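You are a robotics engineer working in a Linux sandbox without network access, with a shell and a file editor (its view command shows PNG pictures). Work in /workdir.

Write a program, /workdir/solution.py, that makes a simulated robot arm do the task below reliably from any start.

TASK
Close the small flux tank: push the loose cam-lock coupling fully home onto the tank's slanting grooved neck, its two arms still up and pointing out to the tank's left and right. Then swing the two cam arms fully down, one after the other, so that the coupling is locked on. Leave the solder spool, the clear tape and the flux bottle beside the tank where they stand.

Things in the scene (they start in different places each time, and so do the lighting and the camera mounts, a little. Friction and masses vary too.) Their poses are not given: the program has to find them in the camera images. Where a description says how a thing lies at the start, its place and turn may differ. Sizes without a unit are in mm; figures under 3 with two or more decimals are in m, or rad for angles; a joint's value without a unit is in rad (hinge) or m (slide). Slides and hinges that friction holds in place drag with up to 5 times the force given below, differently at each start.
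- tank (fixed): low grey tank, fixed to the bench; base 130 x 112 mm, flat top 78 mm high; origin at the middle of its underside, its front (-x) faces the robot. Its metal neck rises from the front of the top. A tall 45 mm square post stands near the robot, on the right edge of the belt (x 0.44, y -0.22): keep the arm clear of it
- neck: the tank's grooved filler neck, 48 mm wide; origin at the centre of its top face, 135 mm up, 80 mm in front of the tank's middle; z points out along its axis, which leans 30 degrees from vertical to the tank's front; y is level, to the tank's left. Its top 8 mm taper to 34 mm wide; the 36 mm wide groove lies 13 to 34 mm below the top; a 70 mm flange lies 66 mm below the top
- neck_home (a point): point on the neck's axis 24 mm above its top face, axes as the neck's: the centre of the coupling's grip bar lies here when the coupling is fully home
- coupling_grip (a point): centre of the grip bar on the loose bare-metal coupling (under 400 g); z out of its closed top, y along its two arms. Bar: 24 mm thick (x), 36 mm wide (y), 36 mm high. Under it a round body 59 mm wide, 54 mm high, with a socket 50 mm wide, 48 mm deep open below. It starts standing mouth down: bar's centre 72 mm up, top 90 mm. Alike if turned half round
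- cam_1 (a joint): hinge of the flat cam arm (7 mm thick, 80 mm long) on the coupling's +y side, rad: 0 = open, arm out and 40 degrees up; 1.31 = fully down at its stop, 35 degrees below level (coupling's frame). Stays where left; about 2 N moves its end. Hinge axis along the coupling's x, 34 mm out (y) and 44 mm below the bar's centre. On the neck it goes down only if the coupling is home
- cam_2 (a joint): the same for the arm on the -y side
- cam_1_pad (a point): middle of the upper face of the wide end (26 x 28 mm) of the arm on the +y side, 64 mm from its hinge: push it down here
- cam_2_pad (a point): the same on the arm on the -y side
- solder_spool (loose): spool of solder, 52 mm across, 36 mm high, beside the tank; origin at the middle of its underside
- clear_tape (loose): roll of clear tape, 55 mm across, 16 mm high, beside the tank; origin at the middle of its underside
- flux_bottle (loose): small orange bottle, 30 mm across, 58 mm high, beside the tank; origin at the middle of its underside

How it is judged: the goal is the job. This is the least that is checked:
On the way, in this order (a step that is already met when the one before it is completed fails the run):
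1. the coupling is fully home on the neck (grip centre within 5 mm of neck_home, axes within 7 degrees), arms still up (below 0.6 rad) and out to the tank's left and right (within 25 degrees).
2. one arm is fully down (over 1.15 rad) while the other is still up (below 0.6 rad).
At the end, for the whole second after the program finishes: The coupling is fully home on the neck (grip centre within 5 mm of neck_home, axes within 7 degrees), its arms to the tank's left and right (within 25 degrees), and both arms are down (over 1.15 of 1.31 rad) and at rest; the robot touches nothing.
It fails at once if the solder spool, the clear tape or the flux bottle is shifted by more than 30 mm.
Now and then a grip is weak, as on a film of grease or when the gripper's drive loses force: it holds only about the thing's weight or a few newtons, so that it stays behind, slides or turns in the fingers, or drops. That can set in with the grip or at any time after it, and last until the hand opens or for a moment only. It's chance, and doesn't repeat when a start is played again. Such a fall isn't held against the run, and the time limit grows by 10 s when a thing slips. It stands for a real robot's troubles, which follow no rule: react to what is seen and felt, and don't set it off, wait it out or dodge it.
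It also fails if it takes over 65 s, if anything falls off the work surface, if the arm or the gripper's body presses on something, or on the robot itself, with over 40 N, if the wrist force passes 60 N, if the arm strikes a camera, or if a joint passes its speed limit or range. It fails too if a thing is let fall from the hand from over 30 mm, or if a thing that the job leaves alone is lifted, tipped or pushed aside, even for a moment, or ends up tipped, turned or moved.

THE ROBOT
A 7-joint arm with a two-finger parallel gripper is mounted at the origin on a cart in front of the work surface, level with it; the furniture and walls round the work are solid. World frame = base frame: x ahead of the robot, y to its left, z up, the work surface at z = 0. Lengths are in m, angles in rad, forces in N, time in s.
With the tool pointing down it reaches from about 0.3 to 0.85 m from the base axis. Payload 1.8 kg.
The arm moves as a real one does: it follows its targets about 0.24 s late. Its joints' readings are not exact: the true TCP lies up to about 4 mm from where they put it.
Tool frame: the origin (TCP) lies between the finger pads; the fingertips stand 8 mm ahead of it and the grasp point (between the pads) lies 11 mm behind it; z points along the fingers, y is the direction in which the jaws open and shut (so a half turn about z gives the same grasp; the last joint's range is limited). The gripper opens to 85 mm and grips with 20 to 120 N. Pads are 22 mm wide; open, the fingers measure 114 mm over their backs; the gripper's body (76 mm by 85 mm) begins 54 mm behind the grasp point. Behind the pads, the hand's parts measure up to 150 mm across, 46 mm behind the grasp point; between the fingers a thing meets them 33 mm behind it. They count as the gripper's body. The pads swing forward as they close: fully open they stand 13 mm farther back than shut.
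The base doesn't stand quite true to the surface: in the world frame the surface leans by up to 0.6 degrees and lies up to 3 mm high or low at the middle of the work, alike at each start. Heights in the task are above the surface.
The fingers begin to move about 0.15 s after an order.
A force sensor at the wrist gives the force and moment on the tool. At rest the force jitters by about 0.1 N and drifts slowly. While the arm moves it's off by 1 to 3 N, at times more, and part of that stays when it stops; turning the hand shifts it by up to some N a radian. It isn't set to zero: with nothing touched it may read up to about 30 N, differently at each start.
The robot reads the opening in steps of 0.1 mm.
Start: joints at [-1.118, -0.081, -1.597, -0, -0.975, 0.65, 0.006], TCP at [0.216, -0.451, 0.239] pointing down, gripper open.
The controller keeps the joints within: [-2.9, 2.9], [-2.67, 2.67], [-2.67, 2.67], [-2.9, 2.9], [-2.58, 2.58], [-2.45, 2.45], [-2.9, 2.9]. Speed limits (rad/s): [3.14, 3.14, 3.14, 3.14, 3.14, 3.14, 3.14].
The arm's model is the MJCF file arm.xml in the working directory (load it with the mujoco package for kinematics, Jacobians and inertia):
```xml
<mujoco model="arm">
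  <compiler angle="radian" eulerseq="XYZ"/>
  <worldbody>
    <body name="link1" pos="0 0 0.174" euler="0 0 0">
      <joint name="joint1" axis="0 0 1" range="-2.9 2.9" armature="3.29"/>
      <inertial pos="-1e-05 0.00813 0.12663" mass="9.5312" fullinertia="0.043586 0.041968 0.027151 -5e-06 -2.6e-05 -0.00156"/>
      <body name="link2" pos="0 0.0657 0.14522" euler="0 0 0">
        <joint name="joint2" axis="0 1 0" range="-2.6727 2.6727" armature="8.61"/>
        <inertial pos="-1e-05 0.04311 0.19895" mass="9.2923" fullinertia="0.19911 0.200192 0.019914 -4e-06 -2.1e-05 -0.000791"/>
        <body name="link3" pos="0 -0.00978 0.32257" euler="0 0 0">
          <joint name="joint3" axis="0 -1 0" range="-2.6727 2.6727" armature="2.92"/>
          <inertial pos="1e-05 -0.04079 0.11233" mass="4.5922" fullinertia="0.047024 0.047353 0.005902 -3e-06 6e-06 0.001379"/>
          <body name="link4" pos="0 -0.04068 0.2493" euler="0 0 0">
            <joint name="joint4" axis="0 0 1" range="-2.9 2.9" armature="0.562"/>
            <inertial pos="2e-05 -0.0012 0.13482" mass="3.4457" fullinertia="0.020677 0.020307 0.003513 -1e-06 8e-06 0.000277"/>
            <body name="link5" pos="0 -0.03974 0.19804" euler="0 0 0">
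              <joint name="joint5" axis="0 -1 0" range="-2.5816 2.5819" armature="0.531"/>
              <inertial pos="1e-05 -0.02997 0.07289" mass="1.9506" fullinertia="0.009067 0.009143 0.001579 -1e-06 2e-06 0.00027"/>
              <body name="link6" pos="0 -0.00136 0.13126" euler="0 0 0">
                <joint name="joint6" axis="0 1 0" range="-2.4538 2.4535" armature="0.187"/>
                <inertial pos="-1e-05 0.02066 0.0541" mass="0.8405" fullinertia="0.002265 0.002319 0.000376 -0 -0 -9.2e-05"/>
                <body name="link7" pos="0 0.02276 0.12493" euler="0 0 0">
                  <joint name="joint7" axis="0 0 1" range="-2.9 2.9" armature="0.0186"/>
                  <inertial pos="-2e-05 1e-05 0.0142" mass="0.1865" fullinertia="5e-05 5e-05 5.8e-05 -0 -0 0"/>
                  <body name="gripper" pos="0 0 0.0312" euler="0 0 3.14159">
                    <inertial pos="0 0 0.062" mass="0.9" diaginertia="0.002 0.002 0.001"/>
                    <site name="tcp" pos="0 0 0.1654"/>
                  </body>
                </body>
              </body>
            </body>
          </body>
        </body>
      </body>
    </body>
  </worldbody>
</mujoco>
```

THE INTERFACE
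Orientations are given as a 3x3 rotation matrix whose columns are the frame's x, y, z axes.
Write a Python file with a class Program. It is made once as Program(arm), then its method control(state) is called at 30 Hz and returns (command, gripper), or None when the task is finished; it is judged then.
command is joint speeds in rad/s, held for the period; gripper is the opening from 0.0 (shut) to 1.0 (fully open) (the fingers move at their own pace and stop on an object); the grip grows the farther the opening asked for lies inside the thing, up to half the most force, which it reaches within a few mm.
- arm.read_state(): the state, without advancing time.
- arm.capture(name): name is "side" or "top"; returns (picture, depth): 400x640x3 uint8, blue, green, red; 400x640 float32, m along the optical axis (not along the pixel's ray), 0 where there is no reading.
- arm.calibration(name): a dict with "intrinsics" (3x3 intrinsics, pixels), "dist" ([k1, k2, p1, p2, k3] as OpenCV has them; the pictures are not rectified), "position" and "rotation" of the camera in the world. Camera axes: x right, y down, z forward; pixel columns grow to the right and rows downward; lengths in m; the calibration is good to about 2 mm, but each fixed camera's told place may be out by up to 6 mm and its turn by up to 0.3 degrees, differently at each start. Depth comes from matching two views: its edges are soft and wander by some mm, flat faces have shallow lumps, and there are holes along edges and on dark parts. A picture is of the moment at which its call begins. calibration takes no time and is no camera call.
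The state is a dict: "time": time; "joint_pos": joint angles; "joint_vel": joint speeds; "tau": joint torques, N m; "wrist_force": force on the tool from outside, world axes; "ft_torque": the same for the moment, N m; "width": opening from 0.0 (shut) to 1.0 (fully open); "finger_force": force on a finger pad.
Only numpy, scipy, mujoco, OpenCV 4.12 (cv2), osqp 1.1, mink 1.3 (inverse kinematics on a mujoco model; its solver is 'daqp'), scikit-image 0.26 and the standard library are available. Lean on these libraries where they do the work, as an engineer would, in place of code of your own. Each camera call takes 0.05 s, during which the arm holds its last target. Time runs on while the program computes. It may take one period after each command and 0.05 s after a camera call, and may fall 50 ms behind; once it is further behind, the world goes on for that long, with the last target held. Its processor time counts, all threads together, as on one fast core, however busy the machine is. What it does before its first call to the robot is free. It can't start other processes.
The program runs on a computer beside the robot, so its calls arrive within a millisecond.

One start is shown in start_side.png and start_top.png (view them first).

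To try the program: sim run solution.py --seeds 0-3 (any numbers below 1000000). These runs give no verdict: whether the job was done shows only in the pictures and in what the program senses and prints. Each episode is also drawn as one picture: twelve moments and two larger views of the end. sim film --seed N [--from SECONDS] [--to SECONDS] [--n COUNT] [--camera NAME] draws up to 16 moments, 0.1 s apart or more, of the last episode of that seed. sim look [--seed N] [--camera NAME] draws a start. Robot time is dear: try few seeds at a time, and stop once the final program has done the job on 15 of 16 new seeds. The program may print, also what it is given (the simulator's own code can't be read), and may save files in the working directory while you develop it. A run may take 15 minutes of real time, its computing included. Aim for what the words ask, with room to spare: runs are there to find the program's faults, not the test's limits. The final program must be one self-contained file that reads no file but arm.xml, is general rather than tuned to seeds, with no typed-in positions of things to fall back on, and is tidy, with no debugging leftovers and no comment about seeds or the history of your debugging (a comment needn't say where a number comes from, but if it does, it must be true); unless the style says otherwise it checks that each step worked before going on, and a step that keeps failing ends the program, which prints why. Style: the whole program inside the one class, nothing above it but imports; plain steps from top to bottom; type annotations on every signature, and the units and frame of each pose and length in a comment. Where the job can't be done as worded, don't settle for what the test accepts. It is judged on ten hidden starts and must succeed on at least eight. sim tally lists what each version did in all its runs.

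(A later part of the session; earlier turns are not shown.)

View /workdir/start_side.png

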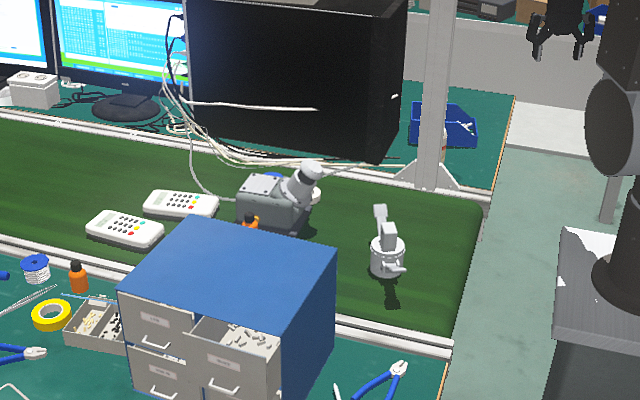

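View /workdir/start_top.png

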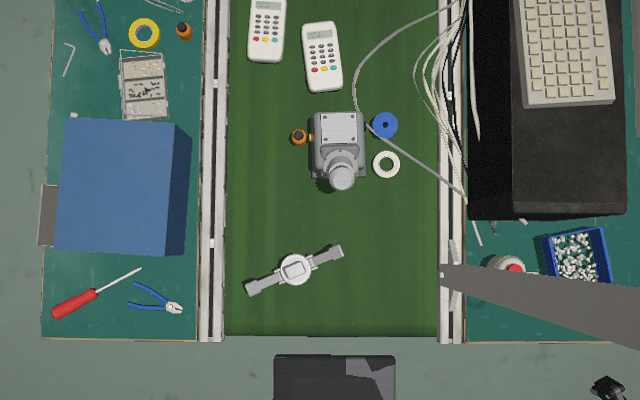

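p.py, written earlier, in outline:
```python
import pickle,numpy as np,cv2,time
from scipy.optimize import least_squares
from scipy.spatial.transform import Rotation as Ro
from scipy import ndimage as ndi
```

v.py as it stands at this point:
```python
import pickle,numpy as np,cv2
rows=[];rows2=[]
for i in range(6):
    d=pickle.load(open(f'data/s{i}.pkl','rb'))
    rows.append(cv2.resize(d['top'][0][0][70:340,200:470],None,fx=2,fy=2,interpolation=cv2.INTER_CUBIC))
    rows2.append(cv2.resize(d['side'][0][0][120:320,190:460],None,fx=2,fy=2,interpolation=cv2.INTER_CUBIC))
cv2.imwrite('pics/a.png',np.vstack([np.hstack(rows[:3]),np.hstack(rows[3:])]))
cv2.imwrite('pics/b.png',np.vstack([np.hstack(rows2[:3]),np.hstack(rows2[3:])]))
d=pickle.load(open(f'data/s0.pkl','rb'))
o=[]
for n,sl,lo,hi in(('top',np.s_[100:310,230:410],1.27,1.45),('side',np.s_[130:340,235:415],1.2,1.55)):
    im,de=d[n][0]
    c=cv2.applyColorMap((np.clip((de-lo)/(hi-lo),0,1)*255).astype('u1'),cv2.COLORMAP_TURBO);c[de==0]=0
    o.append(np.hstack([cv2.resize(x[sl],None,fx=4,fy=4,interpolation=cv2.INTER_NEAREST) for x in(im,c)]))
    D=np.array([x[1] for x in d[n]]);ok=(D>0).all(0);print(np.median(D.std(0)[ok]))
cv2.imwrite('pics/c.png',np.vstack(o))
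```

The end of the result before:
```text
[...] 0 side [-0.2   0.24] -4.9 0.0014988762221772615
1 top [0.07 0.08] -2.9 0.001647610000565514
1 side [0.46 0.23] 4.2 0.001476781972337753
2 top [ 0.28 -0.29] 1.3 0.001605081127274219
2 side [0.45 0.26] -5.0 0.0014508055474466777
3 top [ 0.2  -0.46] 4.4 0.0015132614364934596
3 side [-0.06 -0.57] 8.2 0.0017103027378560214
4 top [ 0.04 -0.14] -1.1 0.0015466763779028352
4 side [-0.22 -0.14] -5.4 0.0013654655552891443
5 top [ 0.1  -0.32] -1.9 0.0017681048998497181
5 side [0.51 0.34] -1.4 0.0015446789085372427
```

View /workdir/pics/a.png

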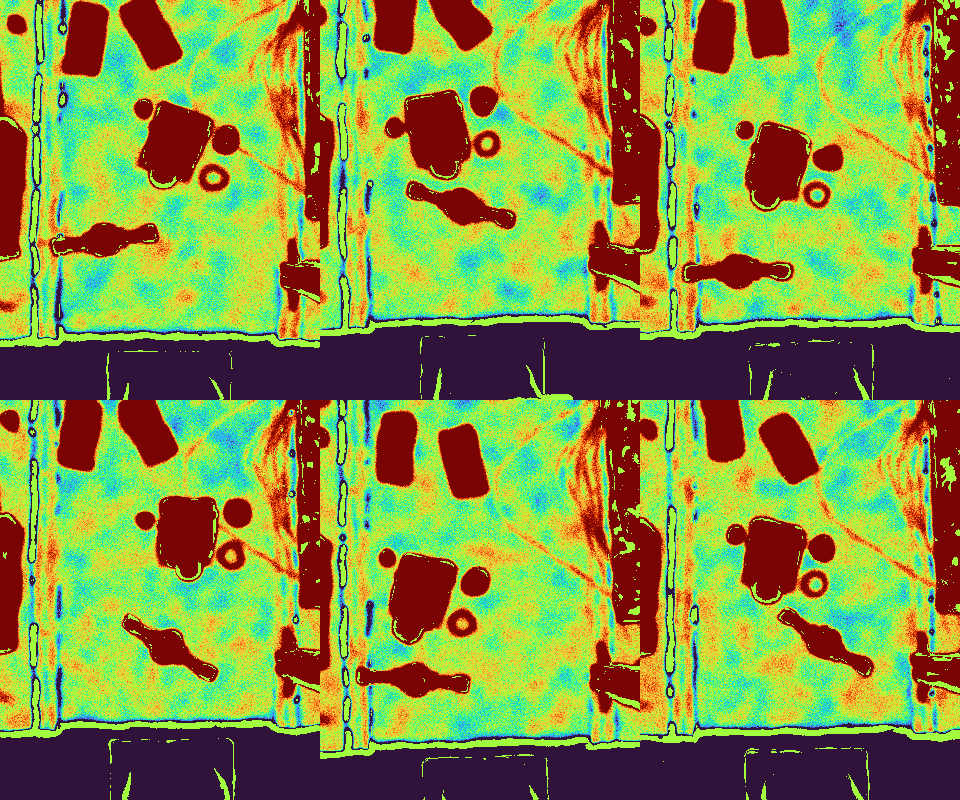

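```bash
cd /workdir; cat > p2.py <<'E'
from p import *
def proj(c,X):
    R=c['rotation'].T
    return cv2.projectPoints(X.reshape(-1,3),cv2.Rodrigues(R)[0],-R@c['position'],c['intrinsics'],c['dist'])[0].reshape(X.shape[:-1]+(2,)).astype('f4')
o=[];o2=[]
for i in range(6):
    d=pickle.load(open(f'data/s{i}.pkl','rb'))
    P,im,r=cloud(d,'top')
    roi=(P[...,1]>-.19)&(P[...,1]<.27)&(P[...,0]>.26)&(P[...,0]<.85)
    z0=np.median(P[roi][:,2]);H=P[...,2]-z0
    L,n=ndi.label(roi&(H>.028))
    for k in range(1,n+1):
        p=P[L==k]-[0,0,z0]
        if len(p)<500:continue
        h=np.percentile(p[:,2],97)
        if .12<h<.16:
            nk=p[p[:,2]>.12].mean(0);t=p[(p[:,2]>.06)].mean(0);a=t-nk;yaw=np.arctan2(a[1],a[0]);c=nk;z=.078;rx=(-.04,.17);ry=(-.075,.075);out=o
        elif .08<h<.1:
            c=p[p[:,2]>.04].mean(0);v=np.linalg.svd((p-c)[:,:2],full_matrices=False)[2][0];yaw=np.arctan2(v[1],v[0]);z=.07;rx=(-.105,.105);ry=(-.04,.04);out=o2
        else: continue
        print(i,len(p),h.round(3),c.round(3),np.degrees(yaw).round(1))
        X,Y=np.meshgrid(np.linspace(*rx,526),np.arange(*ry,.0004))
        W=np.dstack([X,Y,X*0])@Ro.from_euler('z',yaw).as_matrix().T+[c[0],c[1],z+z0]
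        g=cv2.remap(im.astype('u1'),proj(d['top_cal'],W),None,cv2.INTER_CUBIC)
        g[(abs((X+.005)%.01-.005)<.0003)&(abs((Y+.005)%.01-.005)<.0003)]=(0,0,255)
        g[(abs(X)<.001)&(abs(Y)<.001)]=(255,0,0)
        out.append(g)
cv2.imwrite('pics/a.png',np.vstack([np.hstack(o[:3]),np.hstack(o[3:]),np.hstack(o2[:3]),np.hstack(o2[3:])]))
E
python p2.py
```

View /workdir/pics/a.png

```text
0 3661 0.138 [0.633 0.04  0.134] -19.5
0 1566 0.087 [0.51  0.151 0.06 ] -81.8
1 3801 0.138 [0.619 0.096 0.134] 10.8
1 1621 0.088 [0.541 0.063 0.059] -108.7
2 3528 0.139 [0.579 0.097 0.134] -18.4
2 1526 0.088 [0.433 0.162 0.061] -90.1
3 3566 0.135 [ 0.628 -0.021  0.132] -0.8
3 1521 0.089 [0.471 0.016 0.06 ] -122.4
4 3849 0.135 [0.544 0.158 0.132] -18.6
4 1578 0.087 [0.442 0.154 0.06 ] 83.4
5 3547 0.137 [0.595 0.092 0.133] -9.4
5 1479 0.09 [ 0.489 -0.02   0.061] -124.5
```

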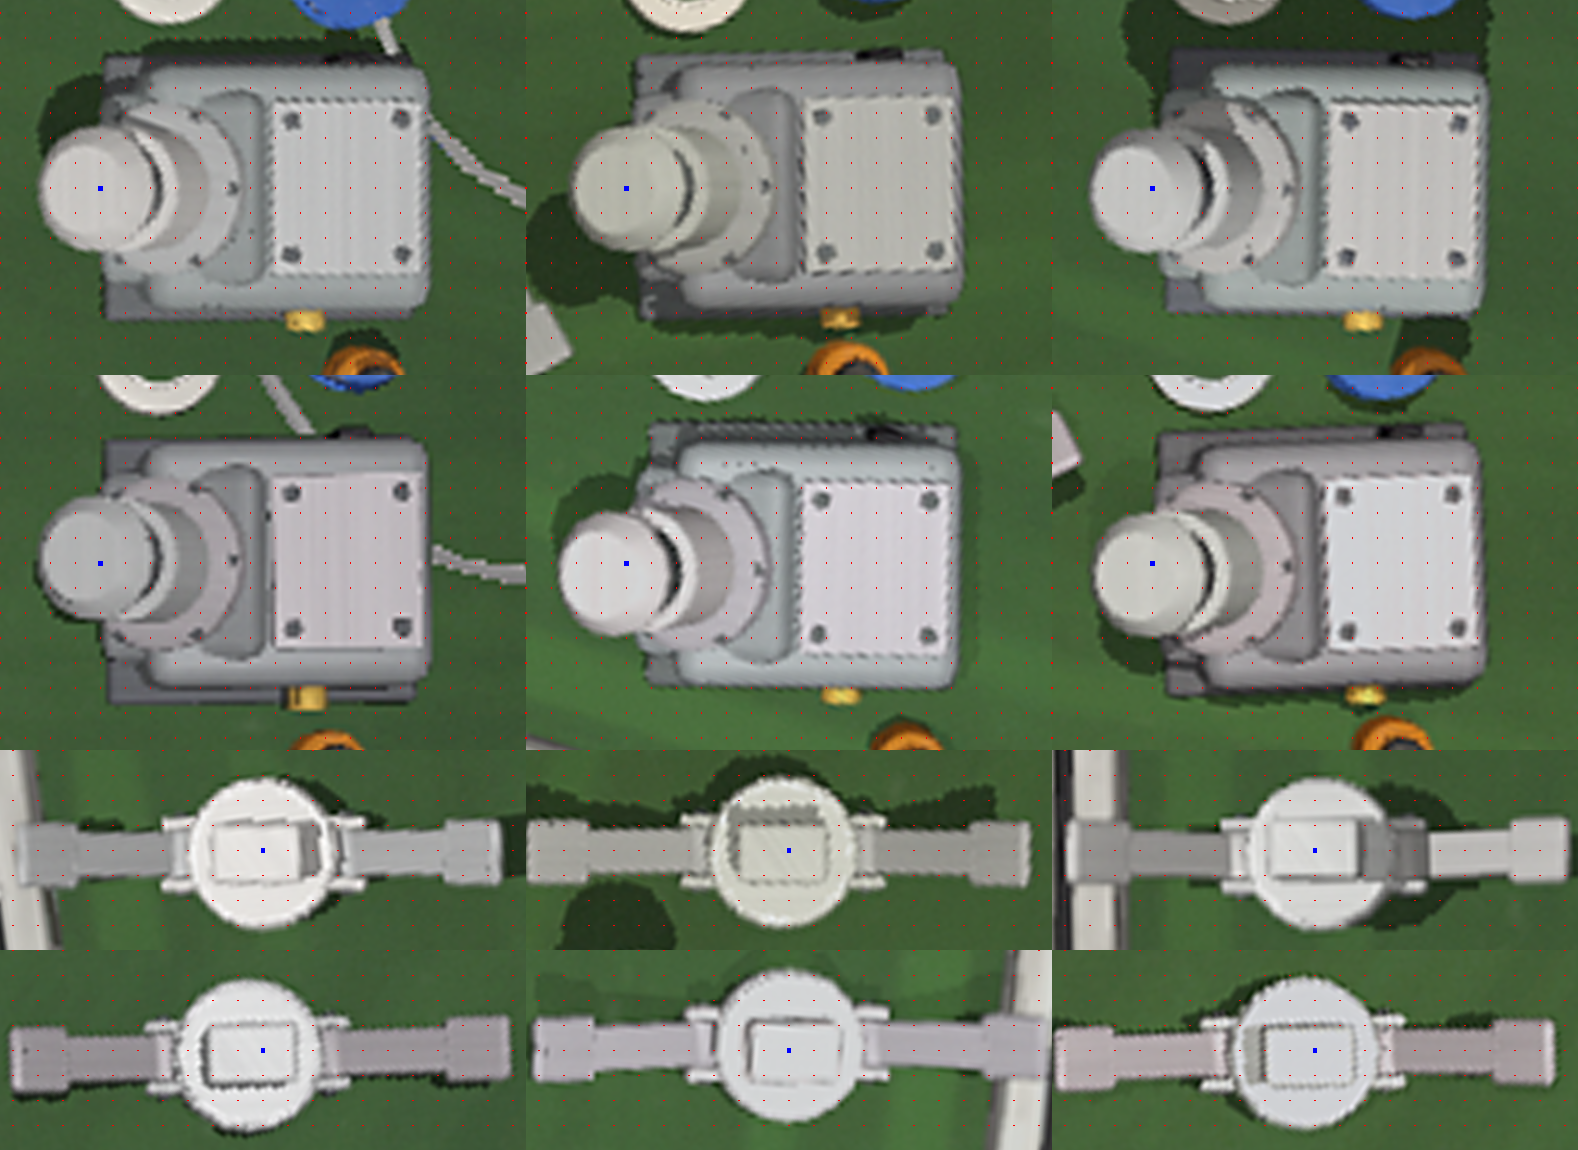

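```bash
cd /workdir; cat > vis_part.py <<'E'
    # ------------------------------------------------------------------ seeing

    def rays(self, pixels: np.ndarray) -> np.ndarray:
        """World directions (unit depth) through the top camera's (column, row) pixels."""
        flat = cv2.undistortPoints(pixels.reshape(-1, 1, 2).astype(float),
                                   self.camera["intrinsics"], self.camera["dist"])[:, 0]
        rays = np.c_[flat, np.ones(len(flat))] @ self.camera["rotation"].T
        return rays.reshape(*pixels.shape[:-1], 3)

    def look(self) -> dict[str, np.ndarray]:
        """Average a few top pictures into points, a metal mask and the metal's outline rays."""
        pictures, depths = zip(*(self.arm.capture("top") for _ in range(3)))
        blue, green, red = np.mean(pictures, axis=0, dtype=np.float32).transpose(2, 0, 1)
        readings = np.count_nonzero(depths, axis=0)
        depth = np.sum(depths, axis=0) / np.where(readings >= 2, readings, np.nan)
        points = self.eye + self.pixel_rays * depth[..., None]  # m, scene
        greenness = (2 * green - red - blue) / (red + green + blue + 1)
        metal = np.minimum(0.16 - greenness, (green - 55) / 255)  # > 0: neither belt nor hand
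        outline = np.vstack(find_contours(metal, 0.0))[:, ::-1]
        return {"points": points, "metal": metal > 0, "outline": self.rays(outline)}

    def blobs(self, view: dict[str, np.ndarray]) -> list[np.ndarray]:
        """Points (m, scene) of each large thing that stands out from the belt."""
        points = view["points"]
        labels, count = ndimage.label(self.over_belt(points) & view["metal"] & (points[..., 2] > 0.022))
        sizes = np.bincount(labels.ravel())
        return [points[labels == k] for k in range(1, count + 1) if sizes[k] > 500]

    def over_belt(self, points: np.ndarray) -> np.ndarray:
        """Which points (m, scene) lie over the stretch of belt within reach."""
        return np.all((points[..., :2] > self.BELT[0]) & (points[..., :2] < self.BELT[1]), axis=-1)

    def fit(self, view: dict[str, np.ndarray], shape: Callable, pose: np.ndarray,
            cams: np.ndarray, spread: Sequence[float]) -> tuple[np.ndarray, np.ndarray, float]:
        """Fit a solid so that depth points lie on it and outline rays graze it.

        pose (m, scene) and cams (rad) are the first guess. spread says how far each of x, y, z
        (m), the turns about them (rad; all in the solid's frame) and the two cams may be off;
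        0 holds it fixed. Returns pose, cams and the number of outline rays that agree.
        """
        spread = np.asarray(spread, float)
        free = spread > 0
        points = view["points"][ndimage.binary_erosion(view["metal"], iterations=3)][::3]
        points = points[np.linalg.norm(points - pose[:3, 3], axis=1) < 0.2]
        rays = view["outline"] / np.linalg.norm(view["outline"], axis=1, keepdims=True)
        rays = rays[np.linalg.norm(np.cross(rays, pose[:3, 3] - self.eye), axis=1) < 0.14]
        ranges = np.linalg.norm(pose[:3, 3] - self.eye) + np.arange(-0.15, 0.11, 0.003)

        def unpack(x: np.ndarray) -> tuple[np.ndarray, np.ndarray]:
            change = np.zeros(8)
            change[free] = x * spread[free]
            return pose @ self.frame(change[:3], change[3:6]), cams + change[6:]

        def distance(x: np.ndarray, where: np.ndarray) -> np.ndarray:
            moved, angles = unpack(x)
            local = moved[:3, :3].T @ (where.reshape(-1, 3) - moved[:3, 3]).T
            return shape(local, angles).reshape(where.shape[:-1])

        def residuals(x: np.ndarray, surface: np.ndarray, grazing: np.ndarray,
                      gate: float) -> np.ndarray:
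            return np.r_[distance(x, surface) / 0.005,
                         distance(x, grazing).min(axis=1) / (gate / 3), x / 3]

        x = np.zeros(free.sum())
        for gate in (0.016, 0.007, 0.003):  # m, how far from the solid an outline ray still counts
            along = distance(x, self.eye + rays[:, None] * ranges[:, None])
            close = np.abs(along.min(axis=1)) < gate
            reach = ranges[along[close].argmin(axis=1), None] + np.linspace(-1.5, 1.5, 9) * gate
            grazing = self.eye + rays[close, None] * reach[..., None]
            surface = points[np.abs(distance(x, points)) < gate + 0.005]
            x = least_squares(residuals, x, args=(surface, grazing, gate), loss="cauchy",
                              max_nfev=12, ftol=1e-3).x
        return *unpack(x), np.count_nonzero(np.abs(distance(x, grazing).min(axis=1)) < 0.0015)

    @staticmethod
    def solid(gaps: Sequence[np.ndarray], rounding: float = 0.0015) -> np.ndarray:
        """Signed distance (m) to a box or cylinder, from the distances outside its faces (m)."""
        gaps = np.array(gaps) + rounding
        return np.sqrt((np.maximum(gaps, 0) ** 2).sum(0)) + np.minimum(gaps.max(0), 0) - rounding

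    def tank_shape(self, points: np.ndarray, _cams: np.ndarray) -> np.ndarray:
        """Signed distance (m) from 3 x n points (m, tank frame) to the tank with its neck."""
        x, y, z = points
        u, v, w = self.NECK[:3, :3].T @ (points - self.NECK[:3, 3:])  # m, neck frame
        r = np.hypot(u, v)
        head = self.solid([r - 0.024, abs(w + 0.0065) - 0.0065])
        taper = (8 * (r - 0.017) + 7 * w) / np.hypot(8, 7)
        return np.min([
            self.solid([abs(x) - 0.065, abs(y) - 0.056, abs(z) - self.D[0]]),  # base
            self.solid([abs(x-self.D[5]) - self.D[1], abs(y) - self.D[2], abs(z) - self.D[3]], self.D[4]),  # body
            np.maximum(head, taper),
            self.solid([r - 0.018, abs(w + 0.024) - 0.020]),  # groove
            self.solid([r - 0.024, abs(w + 0.054) - 0.020]),  # stem
            self.solid([r - 0.035, abs(w + 0.076) - 0.010]),  # flange
        ], axis=0)

    def coupling_shape(self, points: np.ndarray, cams: np.ndarray) -> np.ndarray:
        """Signed distance (m) from 3 x n points (m, coupling frame) to the coupling; cams in rad."""
        x, y, z = points
        slope = self.ARM_UP - np.where(y > 0, cams[0], cams[1])
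        out, up = abs(y) - self.HINGE[0], z - self.HINGE[1]  # m, from the nearer hinge
        cos, sin = np.cos(slope), np.sin(slope)
        along, across = out * cos + up * sin, abs(up * cos - out * sin) - 0.0035
        return np.min([
            self.solid([abs(x) - 0.012, abs(y) - 0.018, abs(z + 0.01) - 0.028]),  # bar
            self.solid([np.hypot(x, y) - 0.0295, abs(z + 0.045) - 0.027]),  # body
            self.solid([abs(x) - 0.015, abs(y) - 0.041, abs(up) - 0.008]),  # hinge lugs
            self.solid([abs(x) - self.D[6], abs(along - 0.035) - 0.035, across]),  # arm
            self.solid([abs(x) - 0.013, abs(along - self.D[7]) - 0.014, across]),  # its wide end
        ], axis=0)

    @staticmethod
    def frame(shift: Sequence[float] = (0, 0, 0), turn: Sequence[float] = (0, 0, 0)) -> np.ndarray:
        """4 x 4 pose from a shift (m) and a rotation vector (rad) in the parent frame."""
        pose = np.eye(4)
        pose[:3, :3] = Rotation.from_rotvec(turn).as_matrix()
        pose[:3, 3] = shift
        return pose
E
cat > p3.py <<'E'
from p import *
from scipy import ndimage
from scipy.spatial.transform import Rotation
from skimage.measure import find_contours
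from collections.abc import *
exec('class V:\n'+open('vis_part.py').read())
def proj(c,X):
    R=c['rotation'].T
    return cv2.projectPoints(X.reshape(-1,3),cv2.Rodrigues(R)[0],-R@c['position'],c['intrinsics'],c['dist'])[0].reshape(X.shape[:-1]+(2,)).astype('f4')
class A:
    def __init__(s,d):s.d=d;s.i=0
    def capture(s,n):s.i+=1;return s.d[n][s.i%4]
V.D=np.array([.008,.06,.05,.078,.008,0,.009,.066])
V.NECK=V.frame((-.08,0,.135),(0,-np.pi/6,0));V.ARM_UP=np.radians(40);V.HINGE=(.034,-.044);V.BELT=((.26,-.19),(.85,.28))
o=[];o2=[]
for i in range(6):
    d=pickle.load(open(f'data/s{i}.pkl','rb'));v=V();v.arm=A(d);v.camera=d['top_cal'];v.eye=v.camera['position'].copy()
    v.pixel_rays=v.rays(np.dstack(np.meshgrid(np.arange(640),np.arange(400))))
    w=v.look();z0=np.median(w['points'][v.over_belt(w['points'])&~w['metal'],2]);v.eye[2]-=z0;t=time.process_time();w=v.look();print('look',time.process_time()-t)
    if i==0:cv2.imwrite('pics/b.png',w['metal'].astype('u1')*255)
    for p in v.blobs(w):
        h=np.percentile(p[:,2],97);t=time.process_time()
        if .12<h<.16:
            nk=p[p[:,2]>.12].mean(0);a=p[(p[:,2]>.06)].mean(0)-nk;yaw=np.arctan2(a[1],a[0]);T0=v.frame((*nk[:2],0),(0,0,yaw))@v.frame((.08,0,0));sh=v.tank_shape;z=.078;rx=(-.12,.09);ry=(-.075,.075);out=o
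        elif .08<h<.1:
            c=p[p[:,2]>.04].mean(0);e=np.linalg.svd((p-c)[:,:2],full_matrices=False)[2][1];yaw=np.arctan2(e[1],e[0]);T0=v.frame((*c[:2],.072),(0,0,yaw));sh=v.coupling_shape;z=.018;rx=(-.105,.105);ry=(-.04,.04);out=o2
        else: print('other',h);continue
        T,_,n=v.fit(w,sh,T0,np.zeros(2),[.01,.01,0,0,0,.1,0,0]);t=time.process_time()-t
        f=lambda T:np.r_[T[:3,3]*1e3,Rotation.from_matrix(T[:3,:3]).as_rotvec(degrees=True)].round(1)
        print(i,sh.__name__,f(T),n,round(t,2),f(np.linalg.inv(T)@T0))
        if out is o2:
            t=time.process_time();T2,c,n=v.fit(w,sh,T0@v.frame((.008,-.005,.006),(.1,0,0)),np.zeros(2),[.01,.01,.01,.2,0,.1,.2,.2]);print('    free',f(np.linalg.inv(T)@T2),c.round(2),n,time.process_time()-t)
        X,Y=np.meshgrid(np.linspace(*rx,526),np.arange(*ry,.0004))
        W=(np.dstack([X,Y,X*0+z]) if out is o else np.dstack([Y,X,X*0+z]))@T[:3,:3].T+T[:3,3]
        g=cv2.remap(d['top'][0][0],proj(d['top_cal'],W+[0,0,z0]),None,cv2.INTER_CUBIC)
        r=w['outline'];Q=v.eye+r*((W[0,0,2]-v.eye[2])/r[:,2:]);L=(Q-T[:3,3])@T[:3,:3];k=np.linalg.norm(L[:,:2],axis=1)<.13
        for q,l,rr in zip(Q[k],L[k],r[k]):
            s=sh(((q+np.arange(-.08,.09,.001)[:,None]*rr-T[:3,3])@T[:3,:3]).T,np.zeros(2)).min()
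            a,b=(l[0],l[1]) if out is o else (l[1],l[0])
            cv2.circle(g,(round((a-rx[0])/.0004),round((b-ry[0])/.0004)),1,(0,255,0) if abs(s)<.0007 else (0,0,255) if s>0 else (255,0,0),-1)
        g[(abs(Y)<.00021)|(abs(X)<.00021)]=(0,255,255)
        out.append(g)
cv2.imwrite('pics/a.png',np.vstack([np.hstack(o[:3]),np.hstack(o[3:]),np.hstack(o2[:3]),np.hstack(o2[3:])]))
E
OMP_NUM_THREADS=1 python p3.py
```

View /workdir/pics/a.png

```text
look 0.03593571199999995
0 tank_shape [702.8  16.5   0.    0.    0.  -18.8] 205 0.06 [ 6.8 -1.   0.   0.   0.  -0.5]
0 coupling_shape [511.4 151.4  72.    0.    0.    7.8] 194 0.05 [-1.5  0.7  0.   0.   0.   0.2]
    free [ 0.   1.5 -1.2 -0.5  0.   0. ] [0.01 0.04] 192 0.10113959699999997
look 0.031152735000000042
1 tank_shape [694.2 108.8   0.    0.    0.    9.9] 248 0.05 [4.2 1.6 0.  0.  0.  1.3]
1 coupling_shape [542.7  65.2  72.    0.    0.  -18.4] 206 0.05 [-1.1 -2.9  0.   0.   0.  -0.2]
    free [ 0.1 -5.1  0.4  6.2 -0.   0. ] [ 0.24 -0.05] 293 0.10611976200000006
other 0.8538187356735895
look 0.02637994999999993
2 tank_shape [650.8  75.4   0.    0.    0.  -16.8] 211 0.06 [ 4.2 -2.3  0.   0.   0.  -2. ]
2 coupling_shape [ 4.338e+02  1.628e+02  7.200e+01  0.000e+00  0.000e+00 -2.000e-01] 186 0.05 [-0.2 -0.5  0.   0.   0.   0.1]
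    free [-0.4 -0.1  0.5 -1.5  0.  -0.2] [0.06 0.15] 224 0.10369679899999973
look 0.024960439
3 tank_shape [701.  -23.1   0.    0.    0.   -1.7] 230 0.06 [6.7 1.5 0.  0.  0.  1.4]
3 coupling_shape [474.4  18.2  72.    0.    0.  -33.9] 245 0.05 [-1.3 -3.8  0.   0.   0.   1.2]
    free [ 0.  -2.7  0.4  4.9  0.1 -0.1] [0.09 0.1 ] 305 0.11589922400000008
look 0.026890770999999702
4 tank_shape [614.7 136.3   0.    0.    0.  -17.7] 252 0.05 [ 5.4 -2.5  0.   0.   0.  -1.5]
4 coupling_shape [442.8 155.8  72.    0.    0.   -6.8] 186 0.05 [-0.7 -2.4  0.   0.   0.   0.2]
    free [-0.3  0.7  0.7 -0.8  0.  -0.1] [0.18 0.2 ] 249 0.1179951560000001
other 0.8464424461055942
other 0.8434375838883647
look 0.023470726999999858
5 tank_shape [668.2  80.6   0.    0.    0.  -11.3] 215 0.06 [5.2 0.4 0.  0.  0.  2.5]
5 coupling_shape [492.4 -18.9  72.    0.    0.  144.6] 271 0.05 [1.9 0.9 0.  0.  0.  0.4]
    free [-0.1  0.6  1.6 -1.   0.  -0.1] [-0.    0.14] 303 0.0865009790000002
```

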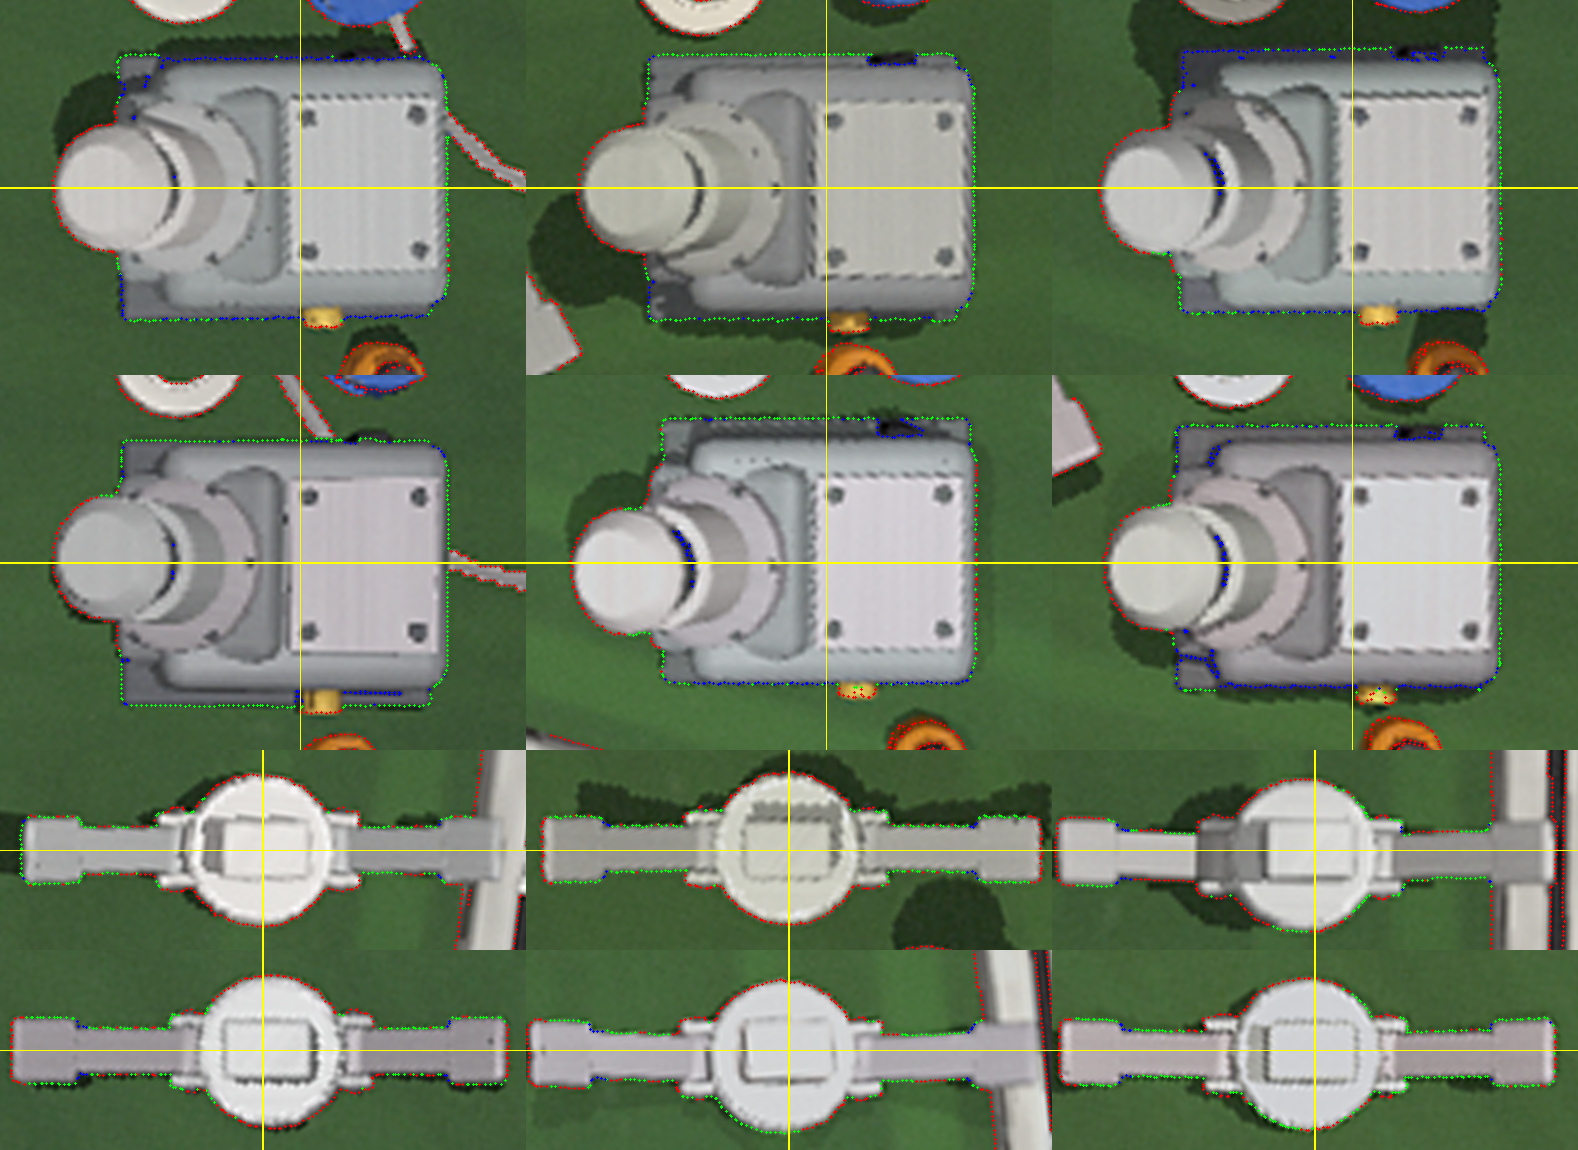

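```bash
cd /workdir; sed -i 's/0.16 - greenness/0.12 - greenness/; s/distance(x, grazing).min(axis=1) \/ (gate/(distance(x, grazing).min(axis=1)-self.D[8]) \/ (gate/; s/np.hypot(x, y) - 0.0295/np.hypot(x, y) - self.D[9]/; s/abs(x) - 0.015, abs(y) - 0.041/abs(x) - self.D[10], abs(y) - self.D[11]/; s/^        return \*unpack(x)/        self.last=(lambda: distance(x,grazing).min(axis=1)-self.D[8])\n&/' vis_part.py
sed -i 's/.009,.066\])/.009,.066,.0005,.0295,.015,.041])\nimport os\nif os.path.exists("D.npy"):V.D=np.load("D.npy")\nLS=[]/; s/;t=time.process_time()-t$/&;LS.append(v.last)/' p3.py
cat >> p3.py <<'E'
D0=V.D.copy()
def f(D):
    V.D=D*1e-3;return np.r_[np.concatenate([l() for l in LS])*1e3,(D-D0*1e3)*.5]
D=least_squares(f,D0*1e3,loss='cauchy').x;print(D.round(1));np.save('D.npy',D*1e-3)
E
export OMP_NUM_THREADS=1; for i in 1 2 3 4; do python p3.py | tail -1; done; python p3.py | grep -v look
```

```text
[ 0.7 60.1 48.8 75.2  9.7  0.9  8.8 67.8  0.5 30.3 15.5 41.4]
[-0.1 59.8 48.4 74.9  9.4  1.4  8.7 68.9  0.6 30.3 15.3 41.3]
[-0.2 59.6 48.4 75.   9.5  1.8  8.6 69.6  0.7 30.2 15.3 41.2]
[-0.2 59.5 48.4 75.1  9.6  2.3  8.6 69.7  0.7 30.2 15.2 41.2]
0 tank_shape [700.7  16.4   0.    0.    0.  -19.5] 306 0.06 [ 8.8 -0.1  0.   0.   0.   0.1]
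0 coupling_shape [511.3 152.3  72.    0.    0.    7.8] 247 0.06 [-1.5 -0.1  0.   0.   0.   0.2]
    free [ 0.  -2.7 -1.6  5.2  0.  -0. ] [ 0.19 -0.12] 252 0.10186766799999991
1 tank_shape [692.2 108.7   0.    0.    0.    9.9] 264 0.06 [6.2 1.4 0.  0.  0.  1.3]
1 coupling_shape [542.6  65.1  72.    0.    0.  -18.5] 320 0.05 [-1.1 -2.6  0.   0.   0.  -0.2]
    free [ 0.  -0.  -2.2 -0.8 -0.  -0.1] [ 0.03 -0.01] 330 0.1476881109999999
other 0.8538127251336926
2 tank_shape [648.6  75.9   0.    0.    0.  -16.6] 284 0.06 [ 6.4 -2.2  0.   0.   0.  -2.1]
2 coupling_shape [ 4.336e+02  1.607e+02  7.200e+01  0.000e+00  0.000e+00 -2.000e-01] 261 0.05 [0.  1.8 0.  0.  0.  0.2]
    free [-0.1 -0.9 -0.2  1.8  0.  -0. ] [ 0.08 -0.02] 256 0.11901527699999992
3 tank_shape [699.  -23.3   0.    0.    0.   -2.2] 258 0.06 [8.7 1.9 0.  0.  0.  1.9]
3 coupling_shape [474.9  18.7  72.    0.    0.  -33.9] 283 0.05 [-1.4 -4.4  0.   0.   0.   1.2]
    free [ 0.   1.4 -1.8 -1.4  0.  -0. ] [-0.09  0.08] 325 0.13007135000000014
4 tank_shape [612.8 137.2   0.    0.    0.  -17.5] 278 0.05 [ 7.5 -2.7  0.   0.   0.  -1.6]
4 coupling_shape [442.7 155.5  72.    0.    0.   -6.8] 244 0.06 [-0.6 -2.   0.   0.   0.   0.2]
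    free [-0.3 -1.5 -1.4  2.7  0.  -0.1] [0.22 0.04] 275 0.11989674900000002
other 0.8464330023170039
other 0.8434281400997744
5 tank_shape [666.2  81.4   0.    0.    0.  -11.2] 290 0.05 [7.2 0.1 0.  0.  0.  2.5]
5 coupling_shape [493.3 -17.8  72.    0.    0.  144.6] 326 0.05 [2.  2.1 0.  0.  0.  0.5]
    free [ 0.  -0.5 -0.4  2.   0.  -0.1] [-0.03 -0.01] 334 0.122464291
[-0.2 59.4 48.5 75.1  9.7  2.7  8.6 70.6  0.7 30.2 15.2 41.2]
```

```bash
cd /workdir; python - <<'E'
s=open('vis_part.py').read()
for a,b in [("abs(z) - self.D[0]","abs(z) - 0.004"),("abs(x-self.D[5]) - self.D[1], abs(y) - self.D[2], abs(z) - self.D[3]], self.D[4]","abs(x) - 0.062, abs(y) - 0.0485, abs(z) - 0.076], 0.01"),
("self.D[6]","0.0085"),("abs(along - self.D[7])","abs(along - 0.069)"),("        self.last=(lambda: distance(x,grazing).min(axis=1)-self.D[8])\n",""),("-self.D[8]"," - self.GLOW"),("self.D[9]","0.030"),("self.D[10]","0.015"),("self.D[11]","0.041"),
("np.abs(distance(x, grazing).min(axis=1)) < 0.0015","np.abs(distance(x, grazing).min(axis=1) - self.GLOW) < 0.0015")]:
    assert a in s,a; s=s.replace(a,b)
open('vis_part.py','w').write(s)
E
cat > head_part.py <<'E'
from collections.abc import Callable, Generator, Sequence

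import cv2
import mink
import mujoco
import numpy as np
from scipy import ndimage
from scipy.optimize import least_squares
from scipy.spatial.transform import Rotation
from skimage.measure import find_contours


class Program:
    PERIOD = 1 / 30  # s
    BELT = ((0.26, -0.19), (0.85, 0.28))
    POST = np.array([0.44, -0.22])
    ARM_UP = np.radians(40)
    HINGE = (0.034, -0.044)
    GLOW = 0.0007

    def __init__(self, arm):
        self.arm = arm
        self.NECK = self.frame((-0.08, 0, 0.135), (0, -np.pi / 6, 0))
        model = mujoco.MjModel.from_xml_path("arm.xml")
        self.ordered, self.measured = mink.Configuration(model), mink.Configuration(model)
        self.reach = mink.FrameTask("tcp", "site", position_cost=1.0, orientation_cost=0.3)
        self.posture = mink.PostureTask(model, cost=0.003, gain=0.02)
        self.limits = [mink.ConfigurationLimit(model, min_distance_from_limits=0.05),
                       mink.VelocityLimit(model, {f"joint{k}": 2.0 for k in range(1, 8)})]
        self.state = arm.read_state()
        self.ordered.update(self.state["joint_pos"])
        self.posture.set_target_from_configuration(self.ordered)
        self.goal = self.tcp()
        self.opening = 0.085
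        self.camera = arm.calibration("top")
        self.eye = np.array(self.camera["position"])
        self.pixel_rays = self.rays(np.dstack(np.meshgrid(np.arange(640), np.arange(400))))
        self.steps = self.run()

    def control(self, state):
        self.state = state
        return next(self.steps, None)

    def tcp(self):
        self.measured.update(self.state["joint_pos"])
        return self.measured.get_transform_frame_to_world("tcp", "site").as_matrix()

    def step(self, goal):
        self.goal = goal
        self.reach.set_target(mink.SE3.from_matrix(goal))
        speeds = mink.solve_ik(self.ordered, [self.reach, self.posture], self.PERIOD, "daqp", limits=self.limits)
        self.ordered.integrate_inplace(speeds, self.PERIOD)
        yield speeds, self.opening / 0.085

    def wait(self, seconds):
        forces = []
        for _ in range(round(seconds / self.PERIOD)):
            yield np.zeros(7), self.opening / 0.085
            forces.append(self.state["wrist_force"])
        return np.mean(forces[-4:], axis=0)

    def move(self, goal, speed=0.25):
        start = self.goal
        change = np.linalg.inv(start) @ goal
        shift, turn = change[:3, 3], Rotation.from_matrix(change[:3, :3]).as_rotvec()
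        seconds = 0.3 + max(np.linalg.norm(shift) / speed, np.linalg.norm(turn) / 0.9)
        for s in np.linspace(0, 1, round(seconds / self.PERIOD) + 1)[1:]:
            share = s * s * (3 - 2 * s)
            yield from self.step(start @ self.frame(share * shift, share * turn))

    def run(self):
        F=self.frame
        view = self.look()
        z0 = np.median(view["points"][self.over_belt(view["points"]) & ~view["metal"], 2])
        self.eye[2] -= z0; view["points"][..., 2] -= z0
        for p in self.blobs(view):
            h=np.percentile(p[:,2],97)
            if .12<h<.16:
                nk=p[p[:,2]>.12].mean(0);a=p[(p[:,2]>.06)].mean(0)-nk;yaw=np.arctan2(a[1],a[0])
                tank=self.fit(view,self.tank_shape,F((*nk[:2],0),(0,0,yaw))@F((.075,0,0)),np.zeros(2),[.01,.01,0,0,0,.1,0,0])[0]
            elif .08<h<.1:
                c=p[p[:,2]>.04].mean(0);e=np.linalg.svd((p-c)[:,:2],full_matrices=False)[2][1];yaw=np.arctan(e[1]/e[0])
                cp=self.fit(view,self.coupling_shape,F((*c[:2],.072),(0,0,yaw)),np.zeros(2),[.01,.01,0,0,0,.1,0,0])[0]
        home=tank@self.NECK@F((0,0,.024))
        G=F((0,0,-.010),(0,0,-np.pi/2))@F(turn=(np.pi,0,0))
        via=self.goal.copy();via[:3,3]=(.3,-.05,.22)
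        self.mark('go')
        yield from self.move(via,.35)
        self.opening=.06
        yield from self.move(cp@F((0,0,.13))@G)
        yield from self.wait(.5)
        self.mark('above');self.snap()
        yield from self.move(cp@F((0,0,.012))@G,.12)
        yield from self.wait(.3)
        self.mark('narrow')
        self.opening=.027
        f0=yield from self.wait(.8)
        self.mark('touch')
        for k in range(100):
            yield from self.step(F((0,0,-.008/30))@self.goal)
            if (self.state['wrist_force']-f0)[2]>5:break
        dz=self.tcp()[2,3]-.062;print('dz',dz)
        self.mark('back')
        yield from self.step(F((0,0,.0025))@self.goal)
        self.opening=0
        yield from self.wait(.8)
        self.mark('lift')
        O=F((0,0,dz))
        yield from self.move(F((0,0,.15))@self.goal)
        yield from self.move(O@home@F((0,0,.07))@G)
        yield from self.wait(.5)
        self.mark('hover');self.snap()
        ex=home@F((0,0,.07))
        T,c,n=self.fit(self.look(),self.coupling_shape,ex,np.zeros(2),[.01,.01,.005,.1,0,.05,0,0])
        print('inhand',self.fmt(np.linalg.inv(ex)@T),n,(T-ex)[:3,3])
        O=F((*(ex-T)[:2,3],dz))
        yield from self.move(O@home@F((0,0,.054))@G)
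        f0=yield from self.wait(.6)
        self.mark('insert')
        n=0
        for k in range(300):
            f=home[:3,:3].T@(self.state['wrist_force']-f0)
            v=np.r_[.0004*(f[:2]-np.clip(f[:2],-1,1)),-.012*np.clip(1-f[2]/20,-1,1)]
            yield from self.step(F(home[:3,:3]@v/30)@self.goal)
            n=n+1 if f[2]>16 else 0
            if n>20:break
        print('seat',self.fmt(np.linalg.inv(O@home)@self.tcp()@np.linalg.inv(G)))
        H=self.goal@np.linalg.inv(G)
        self.mark('release')
        self.opening=.05
        yield from self.wait(.6)
        yield from self.move(H@F((0,0,.06))@G)
        yield from self.wait(.4)
        self.snap()
        self.opening=0
        for sd in(1,-1):
            def tip(y,z): return H@F((-.004,sd*y,z),(sd*.17,.26,0))@F((0,0,.018))@G
            yield from self.move(tip(.082,.035))
            f0=yield from self.wait(.4)
            self.mark('cam')
            z=.035
            while z>-.09:
                f=home[:3,2]@(self.state['wrist_force']-f0)
                if f>20:break
                z-=(.04 if z>-.055 else .012)/30
                yield from self.step(tip(np.interp(z,[-.04,0.01],[.095,.082]),z))
            print('cam',z)
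            self.mark('up')
            yield from self.move(tip(.09,.04))
        yield from self.move(H@F((0,0,.12))@G)
        yield from self.wait(.4)
        self.snap()

E
cat > dbg_part.py <<'E'

import pickle
Base=Program
class Program(Base):
    def __init__(s,arm):
        s.log=[];s.tag='';s.snaps=[]
        super().__init__(arm)
    def mark(s,t): s.tag=t;print('%.1f'%s.state['time'],t)
    def snap(s): s.snaps.append({'tcp':s.tcp(),'top':[s.arm.capture('top') for _ in range(3)],'side':[s.arm.capture('side')]})
    def fmt(s,T): return np.r_[T[:3,3]*1e3,Rotation.from_matrix(T[:3,:3]).as_rotvec(degrees=True)].round(1).tolist()
    def control(s,st):
        r=super().control(st)
        s.log.append(dict(st,tag=s.tag,goal=s.goal.copy(),tcp=s.tcp(),q=s.ordered.q.copy()))
        if r is None: pickle.dump((s.log,s.snaps,s.camera,s.eye),open('data/log%d.pkl'%(s.camera['position'][0]*1e8),'wb'))
        return r
E
cat head_part.py vis_part.py dbg_part.py > exp.py; sim run exp.py --seeds 3
```

```text
seed 3: ran (38.88 s, 0.21 s of it while the program computed)
  peaks (forces smoothed over 0.04 s; joint_speed as a share of its limit): {'wrist_N': 33.15, 'joint_speed': 0.4}
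  printed:
    0.0 go
    3.7 above
    5.5 narrow
    6.3 touch
    dz 0.0005447814574071064
    9.1 back
    9.9 lift
    12.4 hover
    inhand [10.9, -5.4, 3.8, 3.5, -0.0, 0.4] 237 [ 0.00732411 -0.00571574  0.00876537]
    13.8 insert
    seat [5.9, -2.0, -1.5, -0.1, -1.0, 0.1]
    20.3 release
    23.1 cam
    cam -0.09006666666666642
    28.2 up
    30.4 cam
    cam -0.08886666666666643
    35.4 up
seed 3 drawn, picture: /workdir/pics/film_7_3.png
1 run
```

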